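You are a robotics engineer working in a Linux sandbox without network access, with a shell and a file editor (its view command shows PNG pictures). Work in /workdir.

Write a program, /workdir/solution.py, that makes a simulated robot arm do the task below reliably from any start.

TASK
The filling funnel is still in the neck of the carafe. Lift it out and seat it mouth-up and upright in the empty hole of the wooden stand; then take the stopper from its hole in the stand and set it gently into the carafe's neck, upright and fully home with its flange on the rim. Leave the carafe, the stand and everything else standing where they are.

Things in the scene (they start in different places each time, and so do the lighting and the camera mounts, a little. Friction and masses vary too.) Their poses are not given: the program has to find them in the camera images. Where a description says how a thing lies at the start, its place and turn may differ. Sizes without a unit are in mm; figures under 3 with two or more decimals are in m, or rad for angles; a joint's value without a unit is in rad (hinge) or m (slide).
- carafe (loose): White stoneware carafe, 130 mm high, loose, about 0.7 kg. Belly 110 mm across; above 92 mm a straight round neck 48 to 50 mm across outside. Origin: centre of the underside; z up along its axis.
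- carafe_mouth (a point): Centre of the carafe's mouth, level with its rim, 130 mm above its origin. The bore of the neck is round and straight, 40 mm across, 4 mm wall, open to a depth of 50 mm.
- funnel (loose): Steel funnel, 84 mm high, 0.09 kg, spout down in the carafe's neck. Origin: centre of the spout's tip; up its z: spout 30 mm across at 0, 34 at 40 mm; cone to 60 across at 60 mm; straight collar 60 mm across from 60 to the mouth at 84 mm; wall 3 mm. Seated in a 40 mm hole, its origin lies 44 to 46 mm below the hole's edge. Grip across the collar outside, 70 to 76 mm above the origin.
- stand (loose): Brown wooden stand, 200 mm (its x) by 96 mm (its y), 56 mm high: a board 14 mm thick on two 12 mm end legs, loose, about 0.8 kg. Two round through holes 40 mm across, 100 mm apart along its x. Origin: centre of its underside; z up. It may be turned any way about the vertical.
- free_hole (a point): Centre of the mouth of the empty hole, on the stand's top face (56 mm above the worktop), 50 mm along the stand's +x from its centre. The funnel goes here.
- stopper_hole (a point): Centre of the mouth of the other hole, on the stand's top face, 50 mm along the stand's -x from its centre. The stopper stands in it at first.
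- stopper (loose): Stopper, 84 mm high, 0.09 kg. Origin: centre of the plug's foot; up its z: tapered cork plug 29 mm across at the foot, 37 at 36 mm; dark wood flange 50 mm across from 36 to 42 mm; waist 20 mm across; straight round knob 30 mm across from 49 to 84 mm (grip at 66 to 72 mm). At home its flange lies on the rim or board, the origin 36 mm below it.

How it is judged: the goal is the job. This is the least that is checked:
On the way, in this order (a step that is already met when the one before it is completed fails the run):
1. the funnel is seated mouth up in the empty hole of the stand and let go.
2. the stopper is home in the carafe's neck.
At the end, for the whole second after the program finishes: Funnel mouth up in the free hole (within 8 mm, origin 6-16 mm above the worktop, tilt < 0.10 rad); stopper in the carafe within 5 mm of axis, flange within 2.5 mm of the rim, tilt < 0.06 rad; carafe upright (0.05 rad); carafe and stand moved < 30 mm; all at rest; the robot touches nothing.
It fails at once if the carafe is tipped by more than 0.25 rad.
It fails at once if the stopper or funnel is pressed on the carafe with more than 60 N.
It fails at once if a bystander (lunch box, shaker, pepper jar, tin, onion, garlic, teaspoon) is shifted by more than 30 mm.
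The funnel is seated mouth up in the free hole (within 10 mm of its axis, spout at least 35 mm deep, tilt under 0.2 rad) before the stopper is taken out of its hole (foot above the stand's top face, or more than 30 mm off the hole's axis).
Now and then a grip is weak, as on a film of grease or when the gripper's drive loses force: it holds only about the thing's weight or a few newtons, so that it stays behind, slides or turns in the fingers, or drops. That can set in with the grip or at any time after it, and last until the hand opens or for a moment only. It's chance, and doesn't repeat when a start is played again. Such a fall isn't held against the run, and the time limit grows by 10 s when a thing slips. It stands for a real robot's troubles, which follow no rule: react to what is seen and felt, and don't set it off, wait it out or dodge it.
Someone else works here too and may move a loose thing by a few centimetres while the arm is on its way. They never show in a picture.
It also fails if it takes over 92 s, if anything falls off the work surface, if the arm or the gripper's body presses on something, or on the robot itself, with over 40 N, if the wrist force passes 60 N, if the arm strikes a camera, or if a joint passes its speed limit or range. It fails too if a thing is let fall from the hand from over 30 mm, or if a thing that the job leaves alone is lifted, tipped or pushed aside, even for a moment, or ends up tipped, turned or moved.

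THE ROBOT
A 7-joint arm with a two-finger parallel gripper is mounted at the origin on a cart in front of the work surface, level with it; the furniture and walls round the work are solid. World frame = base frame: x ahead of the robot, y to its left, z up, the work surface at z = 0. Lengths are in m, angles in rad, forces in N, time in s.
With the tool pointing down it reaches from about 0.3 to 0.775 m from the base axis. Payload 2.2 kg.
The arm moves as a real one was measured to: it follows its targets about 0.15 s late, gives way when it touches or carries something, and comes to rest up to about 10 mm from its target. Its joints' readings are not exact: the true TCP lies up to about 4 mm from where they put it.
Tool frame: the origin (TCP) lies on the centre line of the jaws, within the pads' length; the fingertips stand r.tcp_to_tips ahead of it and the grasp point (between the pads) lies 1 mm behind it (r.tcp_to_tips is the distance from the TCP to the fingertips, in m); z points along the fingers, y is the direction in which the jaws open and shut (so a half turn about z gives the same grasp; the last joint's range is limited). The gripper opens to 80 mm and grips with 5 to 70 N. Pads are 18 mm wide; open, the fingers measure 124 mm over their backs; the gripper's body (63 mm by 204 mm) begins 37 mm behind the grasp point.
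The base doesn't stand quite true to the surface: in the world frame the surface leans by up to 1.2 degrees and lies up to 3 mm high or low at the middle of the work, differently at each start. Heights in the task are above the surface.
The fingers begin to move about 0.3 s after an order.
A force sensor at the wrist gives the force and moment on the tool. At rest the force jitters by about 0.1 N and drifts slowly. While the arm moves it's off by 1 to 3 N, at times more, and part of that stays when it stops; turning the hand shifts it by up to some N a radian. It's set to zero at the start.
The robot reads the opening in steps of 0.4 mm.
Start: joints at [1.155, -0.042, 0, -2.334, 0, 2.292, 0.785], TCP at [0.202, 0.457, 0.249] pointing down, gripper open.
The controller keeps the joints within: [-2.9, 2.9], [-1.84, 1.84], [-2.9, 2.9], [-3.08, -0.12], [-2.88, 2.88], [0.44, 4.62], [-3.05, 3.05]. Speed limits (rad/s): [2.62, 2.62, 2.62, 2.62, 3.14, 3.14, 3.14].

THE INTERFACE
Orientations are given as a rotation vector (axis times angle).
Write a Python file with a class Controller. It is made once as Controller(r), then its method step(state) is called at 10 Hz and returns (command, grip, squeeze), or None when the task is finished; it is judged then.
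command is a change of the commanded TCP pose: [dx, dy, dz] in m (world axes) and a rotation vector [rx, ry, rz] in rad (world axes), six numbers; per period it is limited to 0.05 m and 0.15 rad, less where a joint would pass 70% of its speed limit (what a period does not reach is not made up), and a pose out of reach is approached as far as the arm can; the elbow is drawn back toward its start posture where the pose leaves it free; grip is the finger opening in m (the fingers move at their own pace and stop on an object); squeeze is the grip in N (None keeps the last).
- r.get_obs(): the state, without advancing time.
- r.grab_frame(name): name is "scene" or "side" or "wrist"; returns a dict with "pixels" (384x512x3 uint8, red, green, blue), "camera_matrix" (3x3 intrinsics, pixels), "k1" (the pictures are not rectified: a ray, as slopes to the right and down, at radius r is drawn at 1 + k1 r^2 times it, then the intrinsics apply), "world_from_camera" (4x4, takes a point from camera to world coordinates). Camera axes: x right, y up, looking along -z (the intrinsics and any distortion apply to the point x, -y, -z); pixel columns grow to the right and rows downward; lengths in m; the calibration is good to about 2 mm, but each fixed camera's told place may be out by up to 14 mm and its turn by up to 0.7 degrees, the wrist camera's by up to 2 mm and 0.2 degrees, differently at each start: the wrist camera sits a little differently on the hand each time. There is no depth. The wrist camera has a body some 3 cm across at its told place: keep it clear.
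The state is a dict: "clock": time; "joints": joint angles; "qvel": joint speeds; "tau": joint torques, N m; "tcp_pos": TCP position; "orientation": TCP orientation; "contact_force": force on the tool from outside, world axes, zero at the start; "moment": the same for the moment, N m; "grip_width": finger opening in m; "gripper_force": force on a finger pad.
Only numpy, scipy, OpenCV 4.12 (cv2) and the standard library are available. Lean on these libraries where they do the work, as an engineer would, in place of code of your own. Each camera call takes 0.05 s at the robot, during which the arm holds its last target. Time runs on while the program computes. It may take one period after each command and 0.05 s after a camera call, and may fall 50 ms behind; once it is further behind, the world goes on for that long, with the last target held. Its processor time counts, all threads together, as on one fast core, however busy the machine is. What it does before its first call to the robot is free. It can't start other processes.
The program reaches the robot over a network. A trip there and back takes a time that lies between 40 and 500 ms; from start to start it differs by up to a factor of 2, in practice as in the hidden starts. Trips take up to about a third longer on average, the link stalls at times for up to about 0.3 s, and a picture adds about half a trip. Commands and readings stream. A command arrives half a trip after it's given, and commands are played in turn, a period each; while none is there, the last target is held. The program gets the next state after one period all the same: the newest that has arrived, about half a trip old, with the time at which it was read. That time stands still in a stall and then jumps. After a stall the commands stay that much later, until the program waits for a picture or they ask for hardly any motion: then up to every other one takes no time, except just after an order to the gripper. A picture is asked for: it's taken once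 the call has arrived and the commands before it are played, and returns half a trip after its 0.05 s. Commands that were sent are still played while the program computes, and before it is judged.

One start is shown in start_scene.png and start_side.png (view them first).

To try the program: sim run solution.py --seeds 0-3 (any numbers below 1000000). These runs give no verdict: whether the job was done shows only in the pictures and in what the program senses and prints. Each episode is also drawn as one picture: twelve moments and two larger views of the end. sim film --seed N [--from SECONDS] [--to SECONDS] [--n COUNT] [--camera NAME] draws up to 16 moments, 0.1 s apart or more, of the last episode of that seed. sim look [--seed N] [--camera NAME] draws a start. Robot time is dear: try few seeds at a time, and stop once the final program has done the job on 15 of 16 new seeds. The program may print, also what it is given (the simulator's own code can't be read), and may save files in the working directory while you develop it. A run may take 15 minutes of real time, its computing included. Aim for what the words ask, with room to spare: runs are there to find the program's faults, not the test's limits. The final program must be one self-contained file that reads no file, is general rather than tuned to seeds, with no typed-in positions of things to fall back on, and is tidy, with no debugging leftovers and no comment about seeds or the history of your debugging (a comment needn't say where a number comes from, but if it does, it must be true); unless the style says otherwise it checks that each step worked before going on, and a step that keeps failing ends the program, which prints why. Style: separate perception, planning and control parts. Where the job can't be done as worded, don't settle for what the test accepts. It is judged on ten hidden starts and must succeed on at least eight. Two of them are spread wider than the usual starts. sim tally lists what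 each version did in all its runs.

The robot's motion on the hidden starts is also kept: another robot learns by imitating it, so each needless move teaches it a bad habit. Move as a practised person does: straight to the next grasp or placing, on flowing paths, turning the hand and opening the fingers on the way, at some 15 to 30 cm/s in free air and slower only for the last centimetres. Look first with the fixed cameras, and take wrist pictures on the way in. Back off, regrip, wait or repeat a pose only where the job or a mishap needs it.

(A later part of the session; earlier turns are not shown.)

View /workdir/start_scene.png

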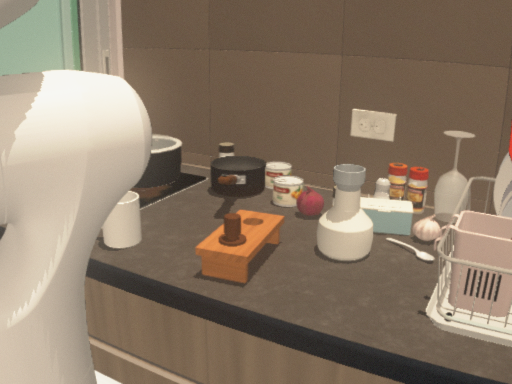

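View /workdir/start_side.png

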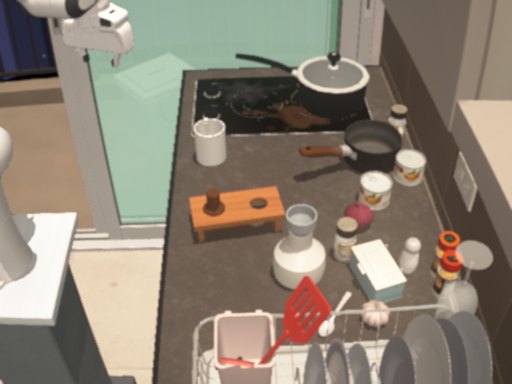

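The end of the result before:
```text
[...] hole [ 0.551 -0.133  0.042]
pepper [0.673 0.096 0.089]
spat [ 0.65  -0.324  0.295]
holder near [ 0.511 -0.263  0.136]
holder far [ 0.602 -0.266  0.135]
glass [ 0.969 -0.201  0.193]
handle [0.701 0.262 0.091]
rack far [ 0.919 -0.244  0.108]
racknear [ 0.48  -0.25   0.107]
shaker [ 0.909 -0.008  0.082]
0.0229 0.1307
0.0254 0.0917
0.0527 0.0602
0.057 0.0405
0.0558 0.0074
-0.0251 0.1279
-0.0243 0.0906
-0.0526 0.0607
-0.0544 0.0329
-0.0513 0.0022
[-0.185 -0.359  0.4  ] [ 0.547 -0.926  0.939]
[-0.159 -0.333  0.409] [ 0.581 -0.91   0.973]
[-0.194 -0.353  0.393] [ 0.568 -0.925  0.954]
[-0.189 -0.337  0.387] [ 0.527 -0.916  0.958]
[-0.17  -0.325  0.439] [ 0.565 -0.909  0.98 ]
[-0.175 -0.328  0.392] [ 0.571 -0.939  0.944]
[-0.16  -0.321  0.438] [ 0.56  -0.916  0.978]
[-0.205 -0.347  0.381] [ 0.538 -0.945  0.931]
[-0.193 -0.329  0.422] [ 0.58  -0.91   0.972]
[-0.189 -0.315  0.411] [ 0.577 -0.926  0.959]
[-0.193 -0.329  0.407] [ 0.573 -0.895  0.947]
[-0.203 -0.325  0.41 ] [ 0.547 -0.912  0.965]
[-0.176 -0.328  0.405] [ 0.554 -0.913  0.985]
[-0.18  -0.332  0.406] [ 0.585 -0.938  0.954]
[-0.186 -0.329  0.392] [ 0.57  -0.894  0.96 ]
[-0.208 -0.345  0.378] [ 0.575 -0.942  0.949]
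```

```bash
cd /workdir; cat > dev/coarse.py <<'E'
import numpy as np, cv2
from cam import View
def ramp(v,a,b): return np.clip((v-a)/(b-a),0,1)
def look(img,px):
    sh=px.shape[:-1]; p=px.reshape(sh[0],-1,2).astype(np.float32)
    return cv2.remap(img,p,None,cv2.INTER_LINEAR).reshape(sh+img.shape[2:])
def maps(v):
    h=cv2.cvtColor(cv2.GaussianBlur(v.rgb,(0,0),.7).astype(np.float32)/255,cv2.COLOR_RGB2HSV);H,S,V=cv2.split(h)
    wood=ramp(S,.45,.58)*ramp(H,10,16)*ramp(H,45,38)
    return dict(wood=wood*ramp(V,.42,.55),white=ramp(S,.36,.26)*ramp(V,.45,.6),V=V)
xs=np.arange(.3,.86,.005); ys=np.arange(-.45,.55,.005)
G=np.stack(np.meshgrid(xs,ys),-1)
def stand(views):
    P=np.dstack([G,np.full(G.shape[:2],.056)])
    o=sum(w*look(maps(v)['wood'],v.project(P)) for v,w in zip(views,(.3,.7))).astype(np.float32)
    u=np.arange(-26,27)*.005;X,Y=np.meshgrid(u,u);best=(-9,)
    for a in np.arange(0,np.pi,np.pi/24):
        x=X*np.cos(a)+Y*np.sin(a);y=-X*np.sin(a)+Y*np.cos(a)
        d=np.maximum(abs(x)-.1,abs(y)-.048);i=d<0;r=(d>0)&(d<.02)
        s=cv2.filter2D(o,-1,(i/i.sum()-r/r.sum()).astype(np.float32))
        j=np.unravel_index(s.argmax(),s.shape)
        if s[j]>best[0]:best=(s[j],G[j],a)
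    return best
def carafe(views):
    out=[]
    g=G[::2,::2]
    for v in views:
        m=maps(v)['white']
        d=g-v.c[:2];d/=np.linalg.norm(d,axis=-1,keepdims=True);n=np.dstack([-d[...,1],d[...,0]])
        def S(pts):
            pts=np.array(pts)/1e3
            P=np.concatenate([g[:,:,None]+n[:,:,None]*pts[:,:1],np.broadcast_to(pts[:,1:],g.shape[:2]+(len(pts),1))],-1)
            return look(m,v.project(P)).mean(-1)
        sym=lambda L:[(s*a,b) for a,b in L for s in(-1,1)]
        out.append(S(sym([(45,15),(45,35),(45,55),(30,70),(20,30),(15,0),(15,70),(15,90),(15,100)]))+.5*S(sym([(15,150),(15,125)]))-S(sym([(65,10),(66,30),(66,50),(52,90),(38,115),(38,125),(42,140),(42,160)])))
    k=np.ones((5,5),np.uint8)
    t=cv2.dilate(out[0],k)+cv2.dilate(out[1],k)+.3*(out[0]+out[1])
    j=np.unravel_index(t.argmax(),t.shape);return t[j],g[j]
if __name__=='__main__':
    from cam import load
    import time
    ims=[]
    for s in range(16):
        vs=load(s);t=time.time();st=stand(vs);t1=time.time();c=carafe(vs);print(s,st,c,round(t1-t,3),round(time.time()-t1,3))
        row=[]
        for v in vs:
            im=v.rgb[:,:,::-1].copy();a=st[2];R=np.array([[np.cos(a),np.sin(a)],[-np.sin(a),np.cos(a)]])
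            P=np.c_[np.array([[1,1],[1,-1],[-1,-1],[-1,1]])*[.1,.048]@R+st[1],[.056]*4]
            cv2.polylines(im,[v.project(P).round().astype(np.int32)],True,(0,255,0))
            cv2.polylines(im,[v.project([[*c[1],0],[*c[1],.169]]).round().astype(np.int32)],True,(255,0,0),2)
            row.append(im[100:340,60:460])
        ims.append(np.hstack(row))
    cv2.imwrite('pics/z1.png',np.vstack([np.hstack(ims[i*2:i*2+2]) for i in range(8)]))
E
python3 dev/coarse.py
```

View /workdir/pics/z1.png

```text
0 (np.float32(0.5864371), array([0.65 , 0.005]), np.float64(0.39269908169872414)) (np.float32(2.6662548), array([0.5 , 0.21])) 0.046 0.049
1 (np.float32(0.5924212), array([0.63 , 0.165]), np.float64(1.5707963267948966)) (np.float32(3.572738), array([ 0.56, -0.02])) 0.044 0.044
2 (np.float32(0.60648286), array([ 0.535, -0.09 ]), np.float64(1.832595714594046)) (np.float32(3.3041766), array([0.5 , 0.17])) 0.041 0.04
3 (np.float32(0.65012515), array([0.585, 0.11 ]), np.float64(2.748893571891069)) (np.float32(2.743117), array([ 0.5 , -0.12])) 0.039 0.04
4 (np.float32(0.65743476), array([ 0.49, -0.1 ]), np.float64(2.617993877991494)) (np.float32(3.0673165), array([0.56, 0.15])) 0.042 0.041
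5 (np.float32(0.63385123), array([0.625, 0.08 ]), np.float64(0.6544984694978735)) (np.float32(3.0586855), array([ 0.57, -0.15])) 0.042 0.046
6 (np.float32(0.5877649), array([ 0.535, -0.115]), np.float64(1.308996938995747)) (np.float32(3.4311118), array([0.68, 0.14])) 0.044 0.043
7 (np.float32(0.6211715), array([0.54 , 0.305]), np.float64(0.6544984694978735)) (np.float32(2.3850331), array([ 0.74, -0.34])) 0.043 0.042
8 (np.float32(0.5958496), array([ 0.545, -0.07 ]), np.float64(0.0)) (np.float32(3.346605), array([0.58, 0.11])) 0.042 0.046
9 (np.float32(0.5837998), array([0.595, 0.24 ]), np.float64(0.2617993877991494)) (np.float32(2.2674155), array([ 0.81, -0.31])) 0.046 0.042
10 (np.float32(0.49989462), array([0.525, 0.165]), np.float64(0.5235987755982988)) (np.float32(3.477702), array([ 0.6 , -0.03])) 0.047 0.043
11 (np.float32(0.5110342), array([ 0.61, -0.07]), np.float64(2.22529479629277)) (np.float32(3.7608545), array([0.58, 0.18])) 0.043 0.042
12 (np.float32(0.6454438), array([0.545, 0.18 ]), np.float64(0.5235987755982988)) (np.float32(3.125441), array([ 0.58, -0.05])) 0.042 0.04
13 (np.float32(0.6542464), array([0.58 , 0.235]), np.float64(1.1780972450961724)) (np.float32(3.6164057), array([ 0.48, -0.05])) 0.041 0.04
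14 (np.float32(0.62745404), array([0.465, 0.225]), np.float64(1.1780972450961724)) (np.float32(3.6067276), array([ 0.52, -0.07])) 0.041 0.04
15 (np.float32(0.6137695), array([0.63, 0.18]), np.float64(0.0)) (np.float32(2.974496), array([ 0.59, -0.16])) 0.041 0.04
```

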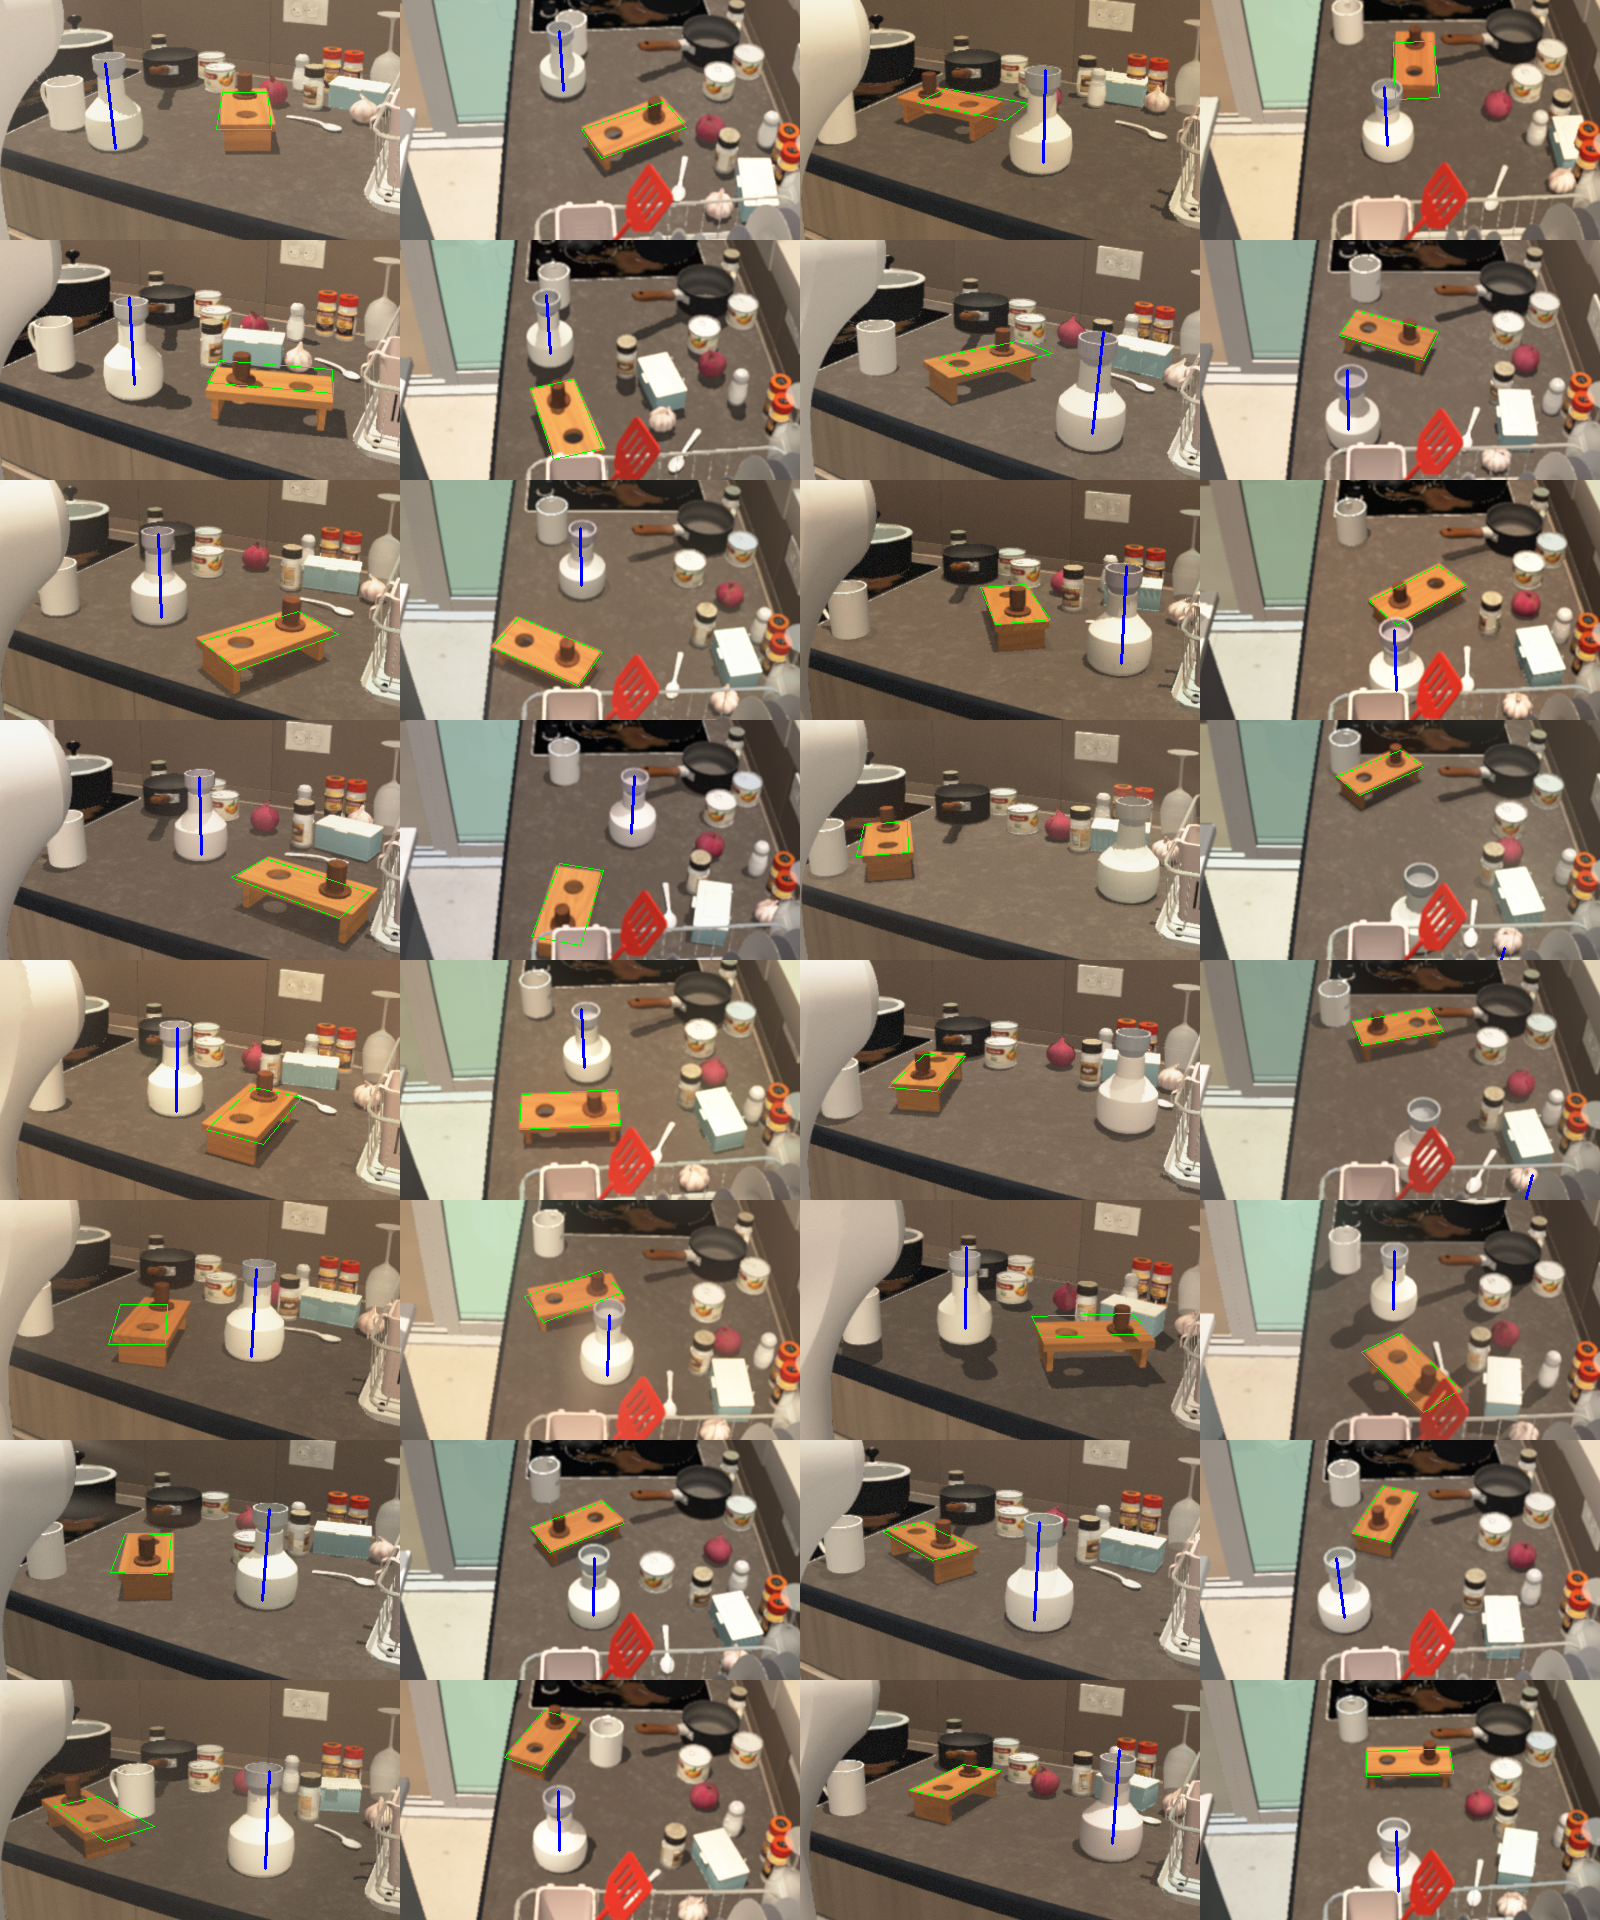

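```bash
cd /workdir; (sed -n '1,/^def tri/p' dev/cam.py | sed '$d'; sed -n '3,/^if __name__/p' dev/coarse.py | sed '$d'; cat <<'E'
from scipy.spatial.transform import Rotation as Rot
def down(y): return Rot.from_euler('z',y)*Rot.from_euler('x',np.pi)
class Controller:
    def __init__(s,r):
        s.r=r;s.st=r.get_obs();s.p=s.st['tcp_pos'].copy();s.R=Rot.from_rotvec(s.st['orientation']);s.g=.08;s.log=[];s.pics=[];s.gen=s.run()
    def pic(s,tag):
        f=s.r.grab_frame('wrist');s.pics.append((tag,f,s.st,s.r.get_obs()))
    def move(s,p,R,T):
        p0,R0=s.p.copy(),s.R;w=(R*R0.inv()).as_rotvec();n=int(T*10)
        for i in range(1,n+1):
            u=i/n;u=u*u*(3-2*u);yield p0+u*(np.array(p)-p0),Rot.from_rotvec(u*w)*R0
    def hold(s,n):
        for i in range(n):yield s.p,s.R
    def run(s):
        vs=[View(s.r.grab_frame(n)) for n in('scene','side')]
        st=stand(vs)[1];c=carafe(vs)[1];s.c=(st,c);R=down(np.pi/2)
        yield from s.move([c[0],c[1]+.04,.3],R,2.2);s.pic('m')
        yield from s.hold(8);s.pic('c30')
        yield from s.move([*c,.24],R,.8);s.pic('m')
        yield from s.hold(8);s.pic('c24')
        yield from s.move([*c,.205],R,.6)
        yield from s.hold(8);s.pic('c20')
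        for d in ([.002,0,0],[.002,0,0],[.002,0,0],[-.002,0,0],[-.002,0,0],[-.002,0,0],[0,.002,0],[0,.002,0],[0,-.002,0],[0,-.002,0],[0,0,.002],[0,0,.002]):
            yield s.p+d,s.R
            yield from s.hold(5)
        yield from s.move([*c,.24],R,.6)
        yield from s.move([*st,.23],R,1.5);s.pic('m')
        yield from s.hold(8);s.pic('s23')
        yield from s.move([*st,.15],R,.8)
        s.g=.04
        yield from s.hold(10);s.pic('s15')
    def step(s,st):
        s.st=st
        try:p,R=next(s.gen)
        except StopIteration:
            import time;pickle.dump(dict(log=s.log,pics=s.pics,c=s.c),open('/workdir/data/tmp.pkl','wb'));return None
        cmd=np.r_[p-s.p,(R*s.R.inv()).as_rotvec()];s.p=np.array(p);s.R=R;s.log.append((st,s.p,R.as_rotvec(),s.g))
        return cmd,s.g,20
E
) > dev/hover.py; for s in 0 3 6; do sim run dev/hover.py --seeds $s; mv data/tmp.pkl data/hover_$s.pkl; done
cat > dev/z.py <<'E'
from cam import *
from scipy.spatial.transform import Rotation as Rot
np.set_printoptions(suppress=True,linewidth=200,precision=1)
rows=[]
for s in (0,3,6):
    d=pickle.load(open(f'data/hover_{s}.pkl','rb'));rows.append(np.vstack([p[1]['pixels'][:,:,::-1] for p in d['pics'] if p[0]!='m']))
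    if s==3:
      for st,p,R,g in d['log']:
        print('%.2f'%st['clock'],p*1e3,(st['tcp_pos']-p)*1e3,(Rot.from_rotvec(st['orientation'])*Rot.from_rotvec(R).inv()).as_rotvec()*1e3,st['contact_force'],'%.1f'%(st['grip_width']*1e3),g)
cv2.imwrite('pics/z1.png',np.hstack(rows))
E
python3 dev/z.py
```

View /workdir/pics/z1.png

```text
seed 0: ran (21.58 s)
  peaks (forces smoothed over 0.04 s; joint_speed as a share of its limit): {'wrist_N': 1.0, 'joint_speed': 0.24}
seed 0 drawn, picture: /workdir/pics/film_19_0.png
1 run
seed 3: ran (21.72 s)
  peaks (forces smoothed over 0.04 s; joint_speed as a share of its limit): {'wrist_N': 1.25, 'joint_speed': 0.36}
seed 3 drawn, picture: /workdir/pics/film_20_3.png
1 run
seed 6: ran (21.45 s)
  peaks (forces smoothed over 0.04 s; joint_speed as a share of its limit): {'wrist_N': 3.77, 'joint_speed': 0.34}
seed 6 drawn, picture: /workdir/pics/film_21_6.png
1 run
0.00 [203.3 453.1 248.6] [-1.8  3.2 -0.3] [-0.   0.  -2.5] [0. 0. 0.] 80.5 0.08
0.50 [208.5 443.8 249.5] [-6.9 12.5 -1.2] [-0.1 -0.  -9.7] [-0.  -0.  -0.2] 80.5 0.08
0.60 [216.6 429.1 250.9] [-15.1  27.2  -2.6] [ -0.1   0.  -21.1] [-0.1  0.2 -0.1] 80.5 0.08
0.70 [227.5 409.5 252.8] [-25.7  46.4  -4.7] [ -0.5   0.2 -37. ] [-0.3  0.3  0.4] 80.5 0.08
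0.80 [240.7 385.8 255.1] [-36.2  67.5  -8.3] [ -3.5   1.7 -59.4] [-1.1  1.2 -1.1] 80.5 0.08
0.89 [256.  358.4 257.7] [-44.6  87.6 -12.7] [ -7.9   4.2 -79.9] [-0.6  2.7 -0.9] 80.1 0.08
1.00 [272.9 328.  260.7] [-50.  103.9 -15.7] [-10.1   7.3 -98.6] [-0.4  1.5 -0.9] 80.1 0.08
1.09 [291.2 295.1 263.8] [-56.6 120.1 -17.3] [  -9.     9.6 -115.4] [ 0.8  0.5 -1.7] 80.1 0.08
1.20 [310.5 260.5 267.2] [-59.9 129.8 -17.5] [  -6.    10.  -128.2] [-0.2  0.4 -0.8] 80.1 0.08
1.30 [330.5 224.6 270.6] [-63.7 137.9 -17.8] [  -5.2    9.6 -138.7] [-0.5 -0.4 -0.3] 80.1 0.08
1.40 [350.8 188.1 274.2] [-65.9 142.6 -17.9] [  -4.7    9.4 -147. ] [ 0.1 -0.2 -0.6] 80.1 0.08
1.50 [371.  151.7 277.7] [-67.1 144.3 -17.7] [  -3.3    9.1 -153. ] [-1.2  0.6 -2.3] 80.1 0.08
1.59 [391.  115.8 281.1] [-69.2 146.9 -17.6] [  -0.9    8.3 -158.5] [-0.9 -2.2  2.2] 80.1 0.08
1.69 [410.3  81.2 284.5] [-69.1 144.3 -16.8] [   2.6    6.5 -159.3] [2.8 1.4 2. ] 80.1 0.08
1.79 [428.6  48.3 287.6] [-68.2 139.6 -15.8] [   6.8    3.5 -157.5] [ 1.7 -1.5  1.2] 80.1 0.08
1.90 [445.5  17.9 290.6] [-65.8 129.4 -15.5] [  13.2   -1.6 -150.7] [ 0.3 -1.7 -2.6] 80.1 0.08
2.00 [460.8  -9.5 293.2] [-64.  120.5 -14.6] [  19.4   -7.7 -143.6] [-0.5  0.7  0.9] 80.1 0.08
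2.10 [474.  -33.3 295.5] [-61.4 109.9 -11. ] [  28.4  -16.3 -133.8] [-2.  -0.4  0.9] 80.1 0.08
2.19 [484.9 -52.8 297.4] [-58.4  99.5  -7.4] [  34.6  -24.9 -123.8] [-0.6  0.2 -1.1] 80.1 0.08
2.29 [493.  -67.5 298.8] [-51.5  83.2  -4.7] [  30.8  -33.8 -107.5] [ 1.7 -0.5  0.6] 80.1 0.08
2.40 [498.2 -76.8 299.7] [-41.3  62.2  -2.8] [ 17.5 -39.9 -86. ] [-0.5 -1.3  3.1] 80.1 0.08
2.50 [500. -80. 300.] [-30.3  42.6  -1.5] [  9.4 -40.5 -66.4] [-0.4 -2.  -0.3] 80.1 0.08
2.58 [500. -80. 300.] [-21.   27.3  -0.5] [  4.6 -39.  -50.8] [ 0.6 -1.3 -1.6] 80.1 0.08
2.95 [500. -80. 300.] [-0.8 -0.4 -1.2] [ -6.7 -22.6 -14.2] [-0.3 -0.2 -0.6] 80.1 0.08
3.05 [500. -80. 300.] [-0.4  1.  -1.5] [ -7.9 -20.1 -10.9] [-0.2  0.  -0.3] 80.1 0.08
3.14 [500. -80. 300.] [-0.5  1.7 -1.3] [ -8.1 -19.5  -9.6] [-0.3  0.2 -0.4] 80.1 0.08
3.25 [500. -80. 300.] [-0.7  1.5 -0.8] [ -7.9 -19.7  -9.4] [ 0.   0.1 -0.4] 80.1 0.08
3.35 [500. -80. 300.] [-0.9  1.1 -0.3] [ -7.5 -20.1  -9.5] [-0.3 -0.1 -0.2] 80.1 0.08
3.44 [500. -80. 300.] [-1.   1.1  0.2] [ -7.3 -20.3  -9.5] [-0.6 -0.1  0. ] 80.1 0.08
3.55 [500. -80. 300.] [-1.   1.1  0.3] [ -7.6 -20.2  -9.5] [-0.3  0.1  0.1] 80.1 0.08
3.65 [500.  -81.7 297.4] [-1.   2.9  2.7] [ -8.1 -19.7  -9.4] [-0.2 -0.2 -0.2] 80.1 0.08
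4.00 [500.  -86.2 290.6] [-1.2  7.2  9.3] [ -9.5 -18.6  -9.7] [-0.3  0.1 -0. ] 80.1 0.08
4.11 [500.  -92.7 281. ] [-1.2 13.4 18.8] [ -9.6 -18.5  -9.7] [-0.3  0.1 -0.2] 80.1 0.08
4.20 [ 500. -100.  270.] [-1.3 20.5 29.5] [ -9.6 -17.7  -9.7] [ 0.4  0.2 -0. ] 80.1 0.08
4.31 [ 500.  -107.3  259. ] [-1.8 25.7 38.3] [ -9.6 -13.2  -9.9] [0.2 0.1 0.5] 80.1 0.08
4.40 [ 500.  -113.7  249.4] [-3.1 27.8 42.9] [ -9.2  -2.8 -10.6] [0.4 0.4 0.8] 80.1 0.08
4.51 [ 500.  -118.3  242.6] [-5.3 25.  39.7] [ -8.   12.8 -11.7] [-0.2  0.8 -0.4] 80.1 0.08
4.61 [ 500. -120.  240.] [-5.9 19.  30.8] [ -7.9  18.9 -12.4] [ 0.1  0.2 -0. ] 80.1 0.08
4.71 [ 500. -120.  240.] [-5.9 11.6 19. ] [ -8.3  21.8 -12.6] [ 0.6  0.4 -0.5] 80.1 0.08
5.04 [ 500. -120.  240.] [-4.1  0.5  0.1] [ -8.8  23.  -10.6] [-0.2 -0.  -0.7] 80.1 0.08
5.15 [ 500. -120.  240.] [-3.7  1.   0.2] [-8.7 21.8 -9.6] [-0.   0.1 -0.3] 80.1 0.08
5.25 [ 500. -120.  240.] [-3.6  1.4  0.2] [-8.7 21.6 -8.8] [-0.3  0.  -0.2] 80.1 0.08
5.35 [ 500. -120.  240.] [-3.5  1.5  0.2] [-8.6 21.5 -8.7] [ 0.1  0.3 -0.5] 80.1 0.08
5.45 [ 500. -120.  240.] [-3.6  1.3  0.1] [-8.5 21.5 -9. ] [-0.1  0.2 -0. ] 80.1 0.08
5.55 [ 500. -120.  240.] [-3.6  1.3  0.1] [-8.4 21.5 -9.2] [-0.1 -0.1 -0.4] 80.1 0.08
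5.65 [ 500. -120.  240.] [-3.6  1.3  0.1] [-8.3 21.5 -9.1] [-0.   0.2 -0.2] 80.1 0.08
5.75 [ 500.  -120.   237.4] [-3.6  1.3  2.7] [-8.2 21.4 -9.1] [-0.   0.2 -0.1] 80.1 0.08
6.08 [ 500.  -120.   230.9] [-3.6  1.3  9.1] [-7.8 21.4 -9.3] [-0.2 -0.1 -0.1] 80.1 0.08
6.17 [ 500.  -120.   222.5] [-3.6  1.2 17.5] [-7.8 21.4 -9.4] [-0.1  0.  -0.1] 80.1 0.08
6.28 [ 500.  -120.   214.1] [-3.6  1.3 25.9] [-7.8 21.4 -9.3] [ 0.   0.2 -0.3] 80.1 0.08
6.38 [ 500.  -120.   207.6] [-3.8  1.5 31.2] [-7.5 20.9 -9.2] [0.  0.3 0.3] 80.1 0.08
6.48 [ 500. -120.  205.] [-4.6  1.8 28.5] [-6.9 21.1 -9.2] [-0.4 -0.1  1. ] 80.1 0.08
6.58 [ 500. -120.  205.] [-5.2  1.9 19.6] [-6.8 22.4 -9.1] [-0.6  0.5  0.6] 80.1 0.08
6.68 [ 500. -120.  205.] [-5.3  1.9 10.2] [-7.5 23.9 -9. ] [-0.6  1.2 -0.6] 80.1 0.08
6.78 [ 500. -120.  205.] [-4.6  1.7  3.2] [-8.4 24.7 -8.8] [ 0.5  0.2 -1.1] 80.1 0.08
6.88 [ 500. -120.  205.] [-3.9  1.5  0.2] [-9.  24.3 -8.7] [-0.2 -0.1 -1.1] 80.1 0.08
6.98 [ 500. -120.  205.] [-3.6  1.3  0.1] [-8.9 22.7 -8.9] [-0.2  0.4 -0.5] 80.1 0.08
7.08 [ 500. -120.  205.] [-3.5  1.3  0.1] [-8.5 22.1 -9.1] [-0.4 -0.1 -0.1] 80.1 0.08
7.18 [ 500. -120.  205.] [-3.4  1.3  0.1] [-8.  21.8 -9.2] [-0.2  0.1 -0.3] 80.1 0.08
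7.28 [ 500. -120.  205.] [-3.4  1.3  0. ] [-7.5 21.7 -9.2] [-0.4  0.2 -0.3] 80.1 0.08
7.32 [ 502. -120.  205.] [-5.4  1.4 -0. ] [-7.3 21.7 -9.2] [-0.4  0.1 -0.4] 80.1 0.08
7.78 [ 502. -120.  205.] [-5.3  1.5 -0.2] [-5.6 21.2 -9.4] [-0.1 -0.2 -0.2] 80.1 0.08
7.88 [ 502. -120.  205.] [-5.4  1.4 -0.2] [-5.5 21.2 -9.4] [-0.2 -0.1  0.1] 80.1 0.08
7.97 [ 502. -120.  205.] [-5.1  1.6 -0.1] [-5.6 20.4 -9.1] [-0.4  0.2 -0.5] 80.1 0.08
8.08 [ 502. -120.  205.] [-4.8  1.9 -0. ] [-5.5 19.3 -8.4] [-0.1 -0.1 -0.3] 80.1 0.08
8.18 [ 502. -120.  205.] [-4.7  2.  -0. ] [-5.2 19.  -8.2] [-0.2 -0.4 -0.1] 80.1 0.08
8.28 [ 504. -120.  205.] [-6.7  2.  -0. ] [-4.8 18.9 -8.5] [-0.2  0.2 -0. ] 80.1 0.08
8.38 [ 504. -120.  205.] [-6.7  1.9 -0.1] [-4.5 18.8 -8.6] [-0.5 -0.2  0. ] 80.1 0.08
8.48 [ 504. -120.  205.] [-6.7  2.  -0.1] [-4.1 18.7 -8.6] [-0.2 -0.  -0.2] 80.1 0.08
8.58 [ 504. -120.  205.] [-6.3  2.1  0.2] [-4.  17.9 -8.3] [-0.2 -0.  -0.1] 80.1 0.08
8.68 [ 504. -120.  205.] [-5.5  2.2  0.9] [-4.  16.2 -7.8] [-0.2  0.3  0.1] 80.1 0.08
8.78 [ 504. -120.  205.] [-5.2  2.3  1.1] [-3.8 15.6 -7.6] [-0.3  0.3 -0. ] 80.1 0.08
8.88 [ 506. -120.  205.] [-7.3  2.3  1.1] [-3.4 15.6 -7.7] [-0.5 -0.2 -0.4] 80.1 0.08
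8.98 [ 506. -120.  205.] [-7.3  2.3  1.1] [-3.1 15.6 -7.8] [-0.1 -0.  -0.2] 80.1 0.08
9.08 [ 506. -120.  205.] [-7.3  2.3  1. ] [-2.8 15.5 -7.9] [-0.2  0.3 -0.3] 80.1 0.08
9.18 [ 506. -120.  205.] [-7.   2.4  1.2] [-2.7 15.  -7.7] [-0.3  0.  -0.1] 80.1 0.08
9.28 [ 506. -120.  205.] [-6.2  2.5  1.9] [-2.8 13.3 -7. ] [-0.3 -0.1 -0.1] 80.1 0.08
9.38 [ 506. -120.  205.] [-6.   2.6  2.1] [-2.6 12.7 -6.9] [-0.3  0.  -0.3] 80.1 0.08
9.47 [ 504. -120.  205.] [-4.   2.6  2.1] [-2.4 12.7 -6.9] [-0.5  0.  -0.1] 80.1 0.08
9.57 [ 504. -120.  205.] [-4.   2.6  2. ] [-2.2 12.8 -7.1] [-0.4  0.1 -0.1] 80.1 0.08
9.68 [ 504. -120.  205.] [-4.   2.6  2. ] [-1.9 12.7 -7.1] [-0.4  0.1 -0.3] 80.1 0.08
9.78 [ 504. -120.  205.] [-4.   2.5  2. ] [-1.7 12.7 -7.2] [-0.4  0.1 -0.2] 80.1 0.08
9.88 [ 504. -120.  205.] [-4.1  2.3  2. ] [-1.5 12.7 -7.7] [-0.6 -0.1 -0.3] 80.1 0.08
9.98 [ 504. -120.  205.] [-4.1  2.2  2. ] [-1.3 12.7 -8.1] [-0.3 -0.3 -0.1] 80.1 0.08
10.07 [ 502. -120.  205.] [-2.1  2.2  2. ] [-1.1 12.7 -8.1] [-0.1  0.3 -0.2] 80.1 0.08
10.18 [ 502. -120.  205.] [-2.1  2.3  2. ] [-0.9 12.6 -7.9] [-0.3  0.2 -0.1] 80.1 0.08
10.28 [ 502. -120.  205.] [-2.1  2.3  2. ] [-0.7 12.6 -7.9] [-0.5  0.   0.1] 80.1 0.08
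10.38 [ 502. -120.  205.] [-2.1  2.3  2. ] [-0.5 12.6 -8.1] [-0.5  0.1 -0.1] 80.1 0.08
10.47 [ 502. -120.  205.] [-2.1  2.   1.9] [-0.4 12.6 -8.6] [-0.7 -0.1 -0.4] 80.1 0.08
10.58 [ 502. -120.  205.] [-2.2  1.9  1.9] [-0.2 12.5 -9. ] [-0.   0.  -0.1] 80.1 0.08
10.68 [ 500. -120.  205.] [-0.2  1.9  1.9] [-0.  12.5 -8.9] [-0.4  0.1 -0.4] 80.1 0.08
10.78 [ 500. -120.  205.] [-0.2  2.   1.9] [ 0.1 12.5 -8.8] [-0.5  0.1 -0.4] 80.1 0.08
10.88 [ 500. -120.  205.] [-0.1  2.   1.9] [ 0.3 12.5 -8.8] [-0.4 -0.1 -0.3] 80.1 0.08
10.98 [ 500. -120.  205.] [-0.3  2.   1.7] [ 0.5 12.8 -8.9] [-0.  -0.1 -0.1] 80.1 0.08
11.08 [ 500. -120.  205.] [-1.   1.8  1.1] [ 1.  14.3 -9.6] [-0.1  0.4 -0.7] 80.1 0.08
11.18 [ 500. -120.  205.] [-1.4  1.8  0.8] [ 1.3 15.  -9.8] [-0.4  0.  -0.4] 80.1 0.08
11.28 [ 500. -118.  205.] [-1.4 -0.2  0.8] [ 1.4 15.  -9.8] [-0.3  0.  -0.3] 80.1 0.08
11.38 [ 500. -118.  205.] [-1.4 -0.1  0.8] [ 1.5 15.  -9.7] [-0.3  0.2 -0.2] 80.1 0.08
11.48 [ 500. -118.  205.] [-1.4 -0.1  0.8] [ 1.7 15.  -9.6] [-0.5 -0.1 -0.3] 80.1 0.08
11.58 [ 500. -118.  205.] [-1.3  0.2  0.8] [ 1.8 14.9 -9.2] [-0.6  0.  -0.1] 80.1 0.08
11.68 [ 500. -118.  205.] [-1.1  1.3  0.7] [ 2.  15.  -6.9] [-0.2  0.2 -0.5] 80.1 0.08
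11.78 [ 500. -118.  205.] [-1.   2.1  0.7] [ 2.2 15.1 -5.4] [-0.7 -0.  -0.4] 80.1 0.08
11.88 [ 500. -116.  205.] [-1.   0.1  0.6] [ 2.3 15.2 -5.6] [-0.   0.2 -0. ] 80.1 0.08
11.98 [ 500. -116.  205.] [-1.1 -0.2  0.6] [ 2.4 15.2 -6.2] [ 0.1  0.3 -0.4] 80.1 0.08
12.08 [ 500. -116.  205.] [-1.1 -0.3  0.7] [ 2.4 15.1 -6.4] [-0.3  0.1 -0.3] 80.1 0.08
12.18 [ 500. -116.  205.] [-1.1  0.   0.6] [ 2.6 15.2 -5.8] [-0.6 -0.4 -0. ] 80.1 0.08
12.28 [ 500. -116.  205.] [-0.9  1.2  0.5] [ 2.8 15.5 -3.4] [-0.5  0.1  0.2] 80.1 0.08
12.38 [ 500. -116.  205.] [-0.8  2.   0.4] [ 3.  15.7 -1.9] [-0.2  0.2 -0.2] 80.1 0.08
12.48 [ 500. -118.  205.] [-0.9  3.9  0.4] [ 3.  15.7 -2.1] [-0.3  0.1 -0.2] 80.1 0.08
12.58 [ 500. -118.  205.] [-0.9  3.6  0.4] [ 3.1 15.6 -2.7] [-0.3  0.  -0.5] 80.1 0.08
12.68 [ 500. -118.  205.] [-0.9  3.6  0.4] [ 3.1 15.6 -2.9] [-0.2 -0.1 -0.4] 80.1 0.08
12.78 [ 500. -118.  205.] [-1.   3.4  0.4] [ 3.2 15.6 -3.2] [-0.2  0.2 -0.3] 80.1 0.08
12.88 [ 500. -118.  205.] [-1.2  2.3  0.4] [ 3.2 15.6 -5.4] [ 0.1  0.1 -0.6] 80.1 0.08
12.97 [ 500. -118.  205.] [-1.4  1.6  0.4] [ 3.2 15.6 -6.8] [-0.   0.1 -0.3] 80.1 0.08
13.08 [ 500. -120.  205.] [-1.4  3.6  0.4] [ 3.3 15.6 -6.8] [-0.3 -0.  -0.4] 80.1 0.08
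13.18 [ 500. -120.  205.] [-1.3  3.9  0.4] [ 3.4 15.6 -6.2] [-0.1  0.1 -0.2] 80.1 0.08
13.28 [ 500. -120.  205.] [-1.3  4.   0.4] [ 3.5 15.6 -6. ] [-0.2 -0.2 -0.1] 80.1 0.08
13.38 [ 500. -120.  205.] [-1.4  3.7  0.4] [ 3.5 15.6 -6.6] [-0.  -0.1  0.1] 80.1 0.08
13.48 [ 500. -120.  205.] [-1.6  2.6  0.4] [ 3.5 15.6 -9. ] [ 0.2 -0.1  0. ] 80.1 0.08
13.57 [ 500. -120.  205.] [-1.8  1.9  0.4] [  3.5  15.6 -10.4] [-0.6  0.1 -0.5] 80.1 0.08
13.68 [ 500. -120.  207.] [-1.8  1.9 -1.6] [  3.6  15.6 -10.3] [-0.  -0.  -0.1] 80.1 0.08
13.77 [ 500. -120.  207.] [-1.7  2.1 -1.6] [ 3.6 15.5 -9.9] [-0.6 -0.3 -0.1] 80.1 0.08
13.88 [ 500. -120.  207.] [-1.7  2.3 -1.6] [ 3.7 15.5 -9.6] [-0.2  0.3 -0.3] 80.1 0.08
13.98 [ 500. -120.  207.] [-1.7  2.2 -1.6] [ 3.7 15.5 -9.7] [-0.5  0.2 -0.3] 80.1 0.08
14.08 [ 500. -120.  207.] [-1.7  2.2 -1.6] [ 3.8 15.5 -9.8] [-0.3  0.2 -0.3] 80.1 0.08
14.18 [ 500. -120.  207.] [-1.7  2.2 -1.6] [ 3.8 15.5 -9.8] [-0.1 -0.1 -0.2] 80.1 0.08
14.28 [ 500. -120.  209.] [-1.7  2.2 -3.6] [ 3.9 15.5 -9.8] [-0.3  0.2 -0.3] 80.1 0.08
14.38 [ 500. -120.  209.] [-1.7  2.2 -3.6] [ 3.9 15.5 -9.8] [-0.3  0.4 -0.2] 80.1 0.08
14.48 [ 500. -120.  209.] [-1.7  2.2 -3.6] [ 4.  15.5 -9.8] [-0.2  0.1 -0.3] 80.1 0.08
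14.57 [ 500. -120.  209.] [-1.7  2.2 -3.6] [ 4.  15.4 -9.8] [-0.2  0.3 -0.2] 80.1 0.08
14.68 [ 500. -120.  209.] [-1.5  2.2 -3.4] [ 3.9 14.9 -9.8] [-0.3  0.1 -0.1] 80.1 0.08
14.78 [ 500. -120.  209.] [-1.3  2.1 -3.2] [ 3.9 14.4 -9.8] [-0.3 -0.1 -0.3] 80.1 0.08
14.88 [ 500.  -120.   211.3] [-1.3  2.1 -5.5] [ 3.9 14.4 -9.8] [-0.6  0.2 -0.3] 80.1 0.08
14.98 [ 500. -120.  217.] [ -1.3   2.1 -11.2] [ 3.9 14.4 -9.8] [-0.3  0.1 -0.1] 80.1 0.08
15.08 [ 500.  -120.   224.5] [ -1.3   2.1 -18.7] [ 4.  14.4 -9.8] [-0.5  0.2 -0.2] 80.1 0.08
15.18 [ 500. -120.  232.] [ -1.1   2.1 -26. ] [ 3.9 14.  -9.8] [-0.3  0.4 -0. ] 80.1 0.08
15.28 [ 500.  -120.   237.7] [ -0.1   1.9 -30.5] [ 3.3 11.2 -9.8] [-1.  -0.1 -0.7] 80.1 0.08
15.38 [ 500. -120.  240.] [  2.3   1.3 -28.2] [ 1.3  1.7 -9.8] [ 0.6  0.6 -0.6] 80.1 0.08
15.48 [ 501.1 -117.1  239.9] [  3.2  -2.1 -21. ] [-0.8 -9.3 -9.8] [ 0.3  0.2 -0.1] 80.1 0.08
15.58 [ 504.1 -108.8  239.5] [  0.5 -10.3 -12.6] [ -1.3 -13.8  -9.9] [-0.3  0.7 -0.6] 80.1 0.08
15.68 [508.8 -96.1 239. ] [ -4.7 -22.9  -5.3] [ -1.3 -15.5  -9.8] [0.4 0.2 0.1] 80.1 0.08
15.78 [514.9 -79.7 238.2] [-11.4 -38.9  -1.3] [ -1.1 -15.6  -9.2] [-0.  -0.1 -0. ] 80.1 0.08
15.88 [522.  -60.4 237.4] [-18.2 -55.6  -0.1] [ -0.7 -14.9  -4.4] [-0.2 -1.  -0.8] 80.1 0.08
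15.98 [529.9 -39.  236.5] [-24.4 -69.3   0.9] [ -0.3 -14.8   6.5] [ 0.7 -2.4 -0.7] 80.1 0.08
16.08 [538.3 -16.5 235.5] [-29.9 -78.9   2.1] [  0.3 -15.6  12.3] [-1.4 -0.2 -2.3] 80.1 0.08
16.18 [546.7   6.5 234.5] [-33.8 -84.    4.2] [  0.8 -18.3  16. ] [ 0.3 -2.  -0.4] 80.1 0.08
16.28 [555.1  29.  233.5] [-36.1 -85.6   5.8] [  1.9 -21.2  18.3] [ 0.3 -0.9  1. ] 80.1 0.08
16.38 [563.   50.4 232.6] [-36.8 -84.6   6.3] [  4.2 -23.1  19.2] [-0.7 -0.3  0.6] 80.1 0.08
16.48 [570.1  69.7 231.8] [-36. -81.   6.] [  7.6 -24.9  19. ] [-0.4 -0.6 -1.1] 80.1 0.08
16.58 [576.2  86.1 231. ] [-33.7 -74.2   5.4] [ 12.2 -26.9  18.1] [-0.6  0.3  0.8] 80.1 0.08
16.68 [580.9  98.8 230.5] [-30.3 -64.1   4.8] [ 17.6 -27.4  16.7] [ 0.4 -0.6 -0.1] 80.1 0.08
16.78 [583.9 107.1 230.1] [-25.8 -51.    4.3] [ 22.  -26.9  15.4] [ 0.8  0.8 -0.7] 80.1 0.08
16.88 [585. 110. 230.] [-20.  -35.2   3.5] [ 23.8 -25.8  14.4] [-0.1  1.6 -1.4] 80.1 0.08
16.98 [585. 110. 230.] [-13.8 -19.5   2.6] [ 24.5 -24.4  13.2] [-0.4  0.3 -0. ] 80.1 0.08
17.36 [585. 110. 230.] [-2.4  2.8 -0.1] [ 24.3 -16.5   8.3] [-0.1 -0.1 -0.3] 80.1 0.08
17.47 [585. 110. 230.] [-2.3  2.5  0.1] [ 24.  -15.6   7.8] [-0.3  0.  -0.2] 80.1 0.08
17.57 [585. 110. 230.] [-2.2  2.4  0.2] [ 23.9 -15.2   7.6] [-0.2  0.3 -0.2] 80.1 0.08
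17.67 [585. 110. 230.] [-2.2  2.1  0.2] [ 23.8 -15.1   7.1] [-0.  -0.2 -0.2] 80.1 0.08
17.76 [585. 110. 230.] [-2.1  1.6  0.2] [ 23.5 -15.1   6.3] [ 0.2  0.2 -0.1] 80.1 0.08
17.87 [585. 110. 230.] [-2.1  1.2  0.1] [ 22.8 -15.2   5.8] [-0.4  0.2 -0.2] 80.1 0.08
17.97 [585. 110. 230.] [-2.1  1.2  0. ] [ 21.9 -15.2   5.9] [-0.1 -0.  -0. ] 80.1 0.08
18.07 [585.  110.  226.6] [-2.   1.3  3.4] [ 20.9 -15.4   6.2] [-0.3 -0.2  0.2] 80.1 0.08
18.42 [585.  110.  217.5] [-1.9  1.  12.4] [ 18.  -15.9   6.3] [-0.3  0.   0.1] 80.1 0.08
18.51 [585.  110.  204.7] [-1.9  1.  25.2] [ 17.8 -15.9   6.4] [-0.1  0.  -0.1] 80.1 0.08
18.62 [585. 110. 190.] [-2.   0.9 39.5] [ 17.4 -15.2   6.2] [0.1 0.3 0.4] 80.1 0.08
18.71 [585.  110.  175.3] [-2.5  0.8 51.1] [ 16.4 -10.1   6.1] [-0.3  0.5 -0.3] 80.1 0.08
18.82 [585.  110.  162.5] [-4.3  0.5 54.7] [14.2  5.3  5.9] [-0.6 -0.2  0.4] 80.1 0.08
18.92 [585.  110.  153.4] [-5.7  0.3 50.5] [13.  18.8  5.6] [ 0.2 -0.1  1. ] 80.1 0.08
19.02 [585. 110. 150.] [-6.   0.3 38. ] [13.5 24.3  4.9] [-0.4  0.7  0. ] 80.1 0.08
19.12 [585. 110. 150.] [-5.8  0.5 22.2] [14.6 26.7  4.2] [-0.5 -0.1 -0.5] 80.1 0.04
19.20 [585. 110. 150.] [-5.4  0.6 11.4] [15.4 27.1  3.7] [ 0.4 -0.3 -1.3] 80.1 0.04
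19.31 [585. 110. 150.] [-4.7  0.8  2.1] [15.8 26.3  3.4] [ 0.4 -0.3 -1.6] 80.1 0.04
19.42 [585. 110. 150.] [-4.1  0.9 -0.6] [15.6 24.3  3.5] [-0.1 -0.4 -0.6] 80.1 0.04
19.51 [585. 110. 150.] [-3.7  1.  -0.5] [15.2 22.3  3.7] [ 0.  -0.4 -0.3] 80.1 0.04
19.61 [585. 110. 150.] [-3.5  1.  -0.5] [14.5 21.5  3.9] [-0.4  0.1  0.1] 77.9 0.04
19.72 [585. 110. 150.] [-3.5  0.9 -0.5] [13.6 21.2  4.1] [ 0.1  0.2 -0.1] 68.4 0.04
19.82 [585. 110. 150.] [-3.5  0.8 -0.5] [12.8 21.   4.1] [-0.1 -0.1 -0.2] 58.6 0.04
19.91 [585. 110. 150.] [-3.4  0.8 -0.5] [12.1 20.9  4.2] [-0.2  0.1 -0.1] 49.5 0.04
20.02 [585. 110. 150.] [-3.4  0.7 -0.5] [11.3 20.7  4.3] [-0.   0.3 -0.1] 41.2 0.04
```

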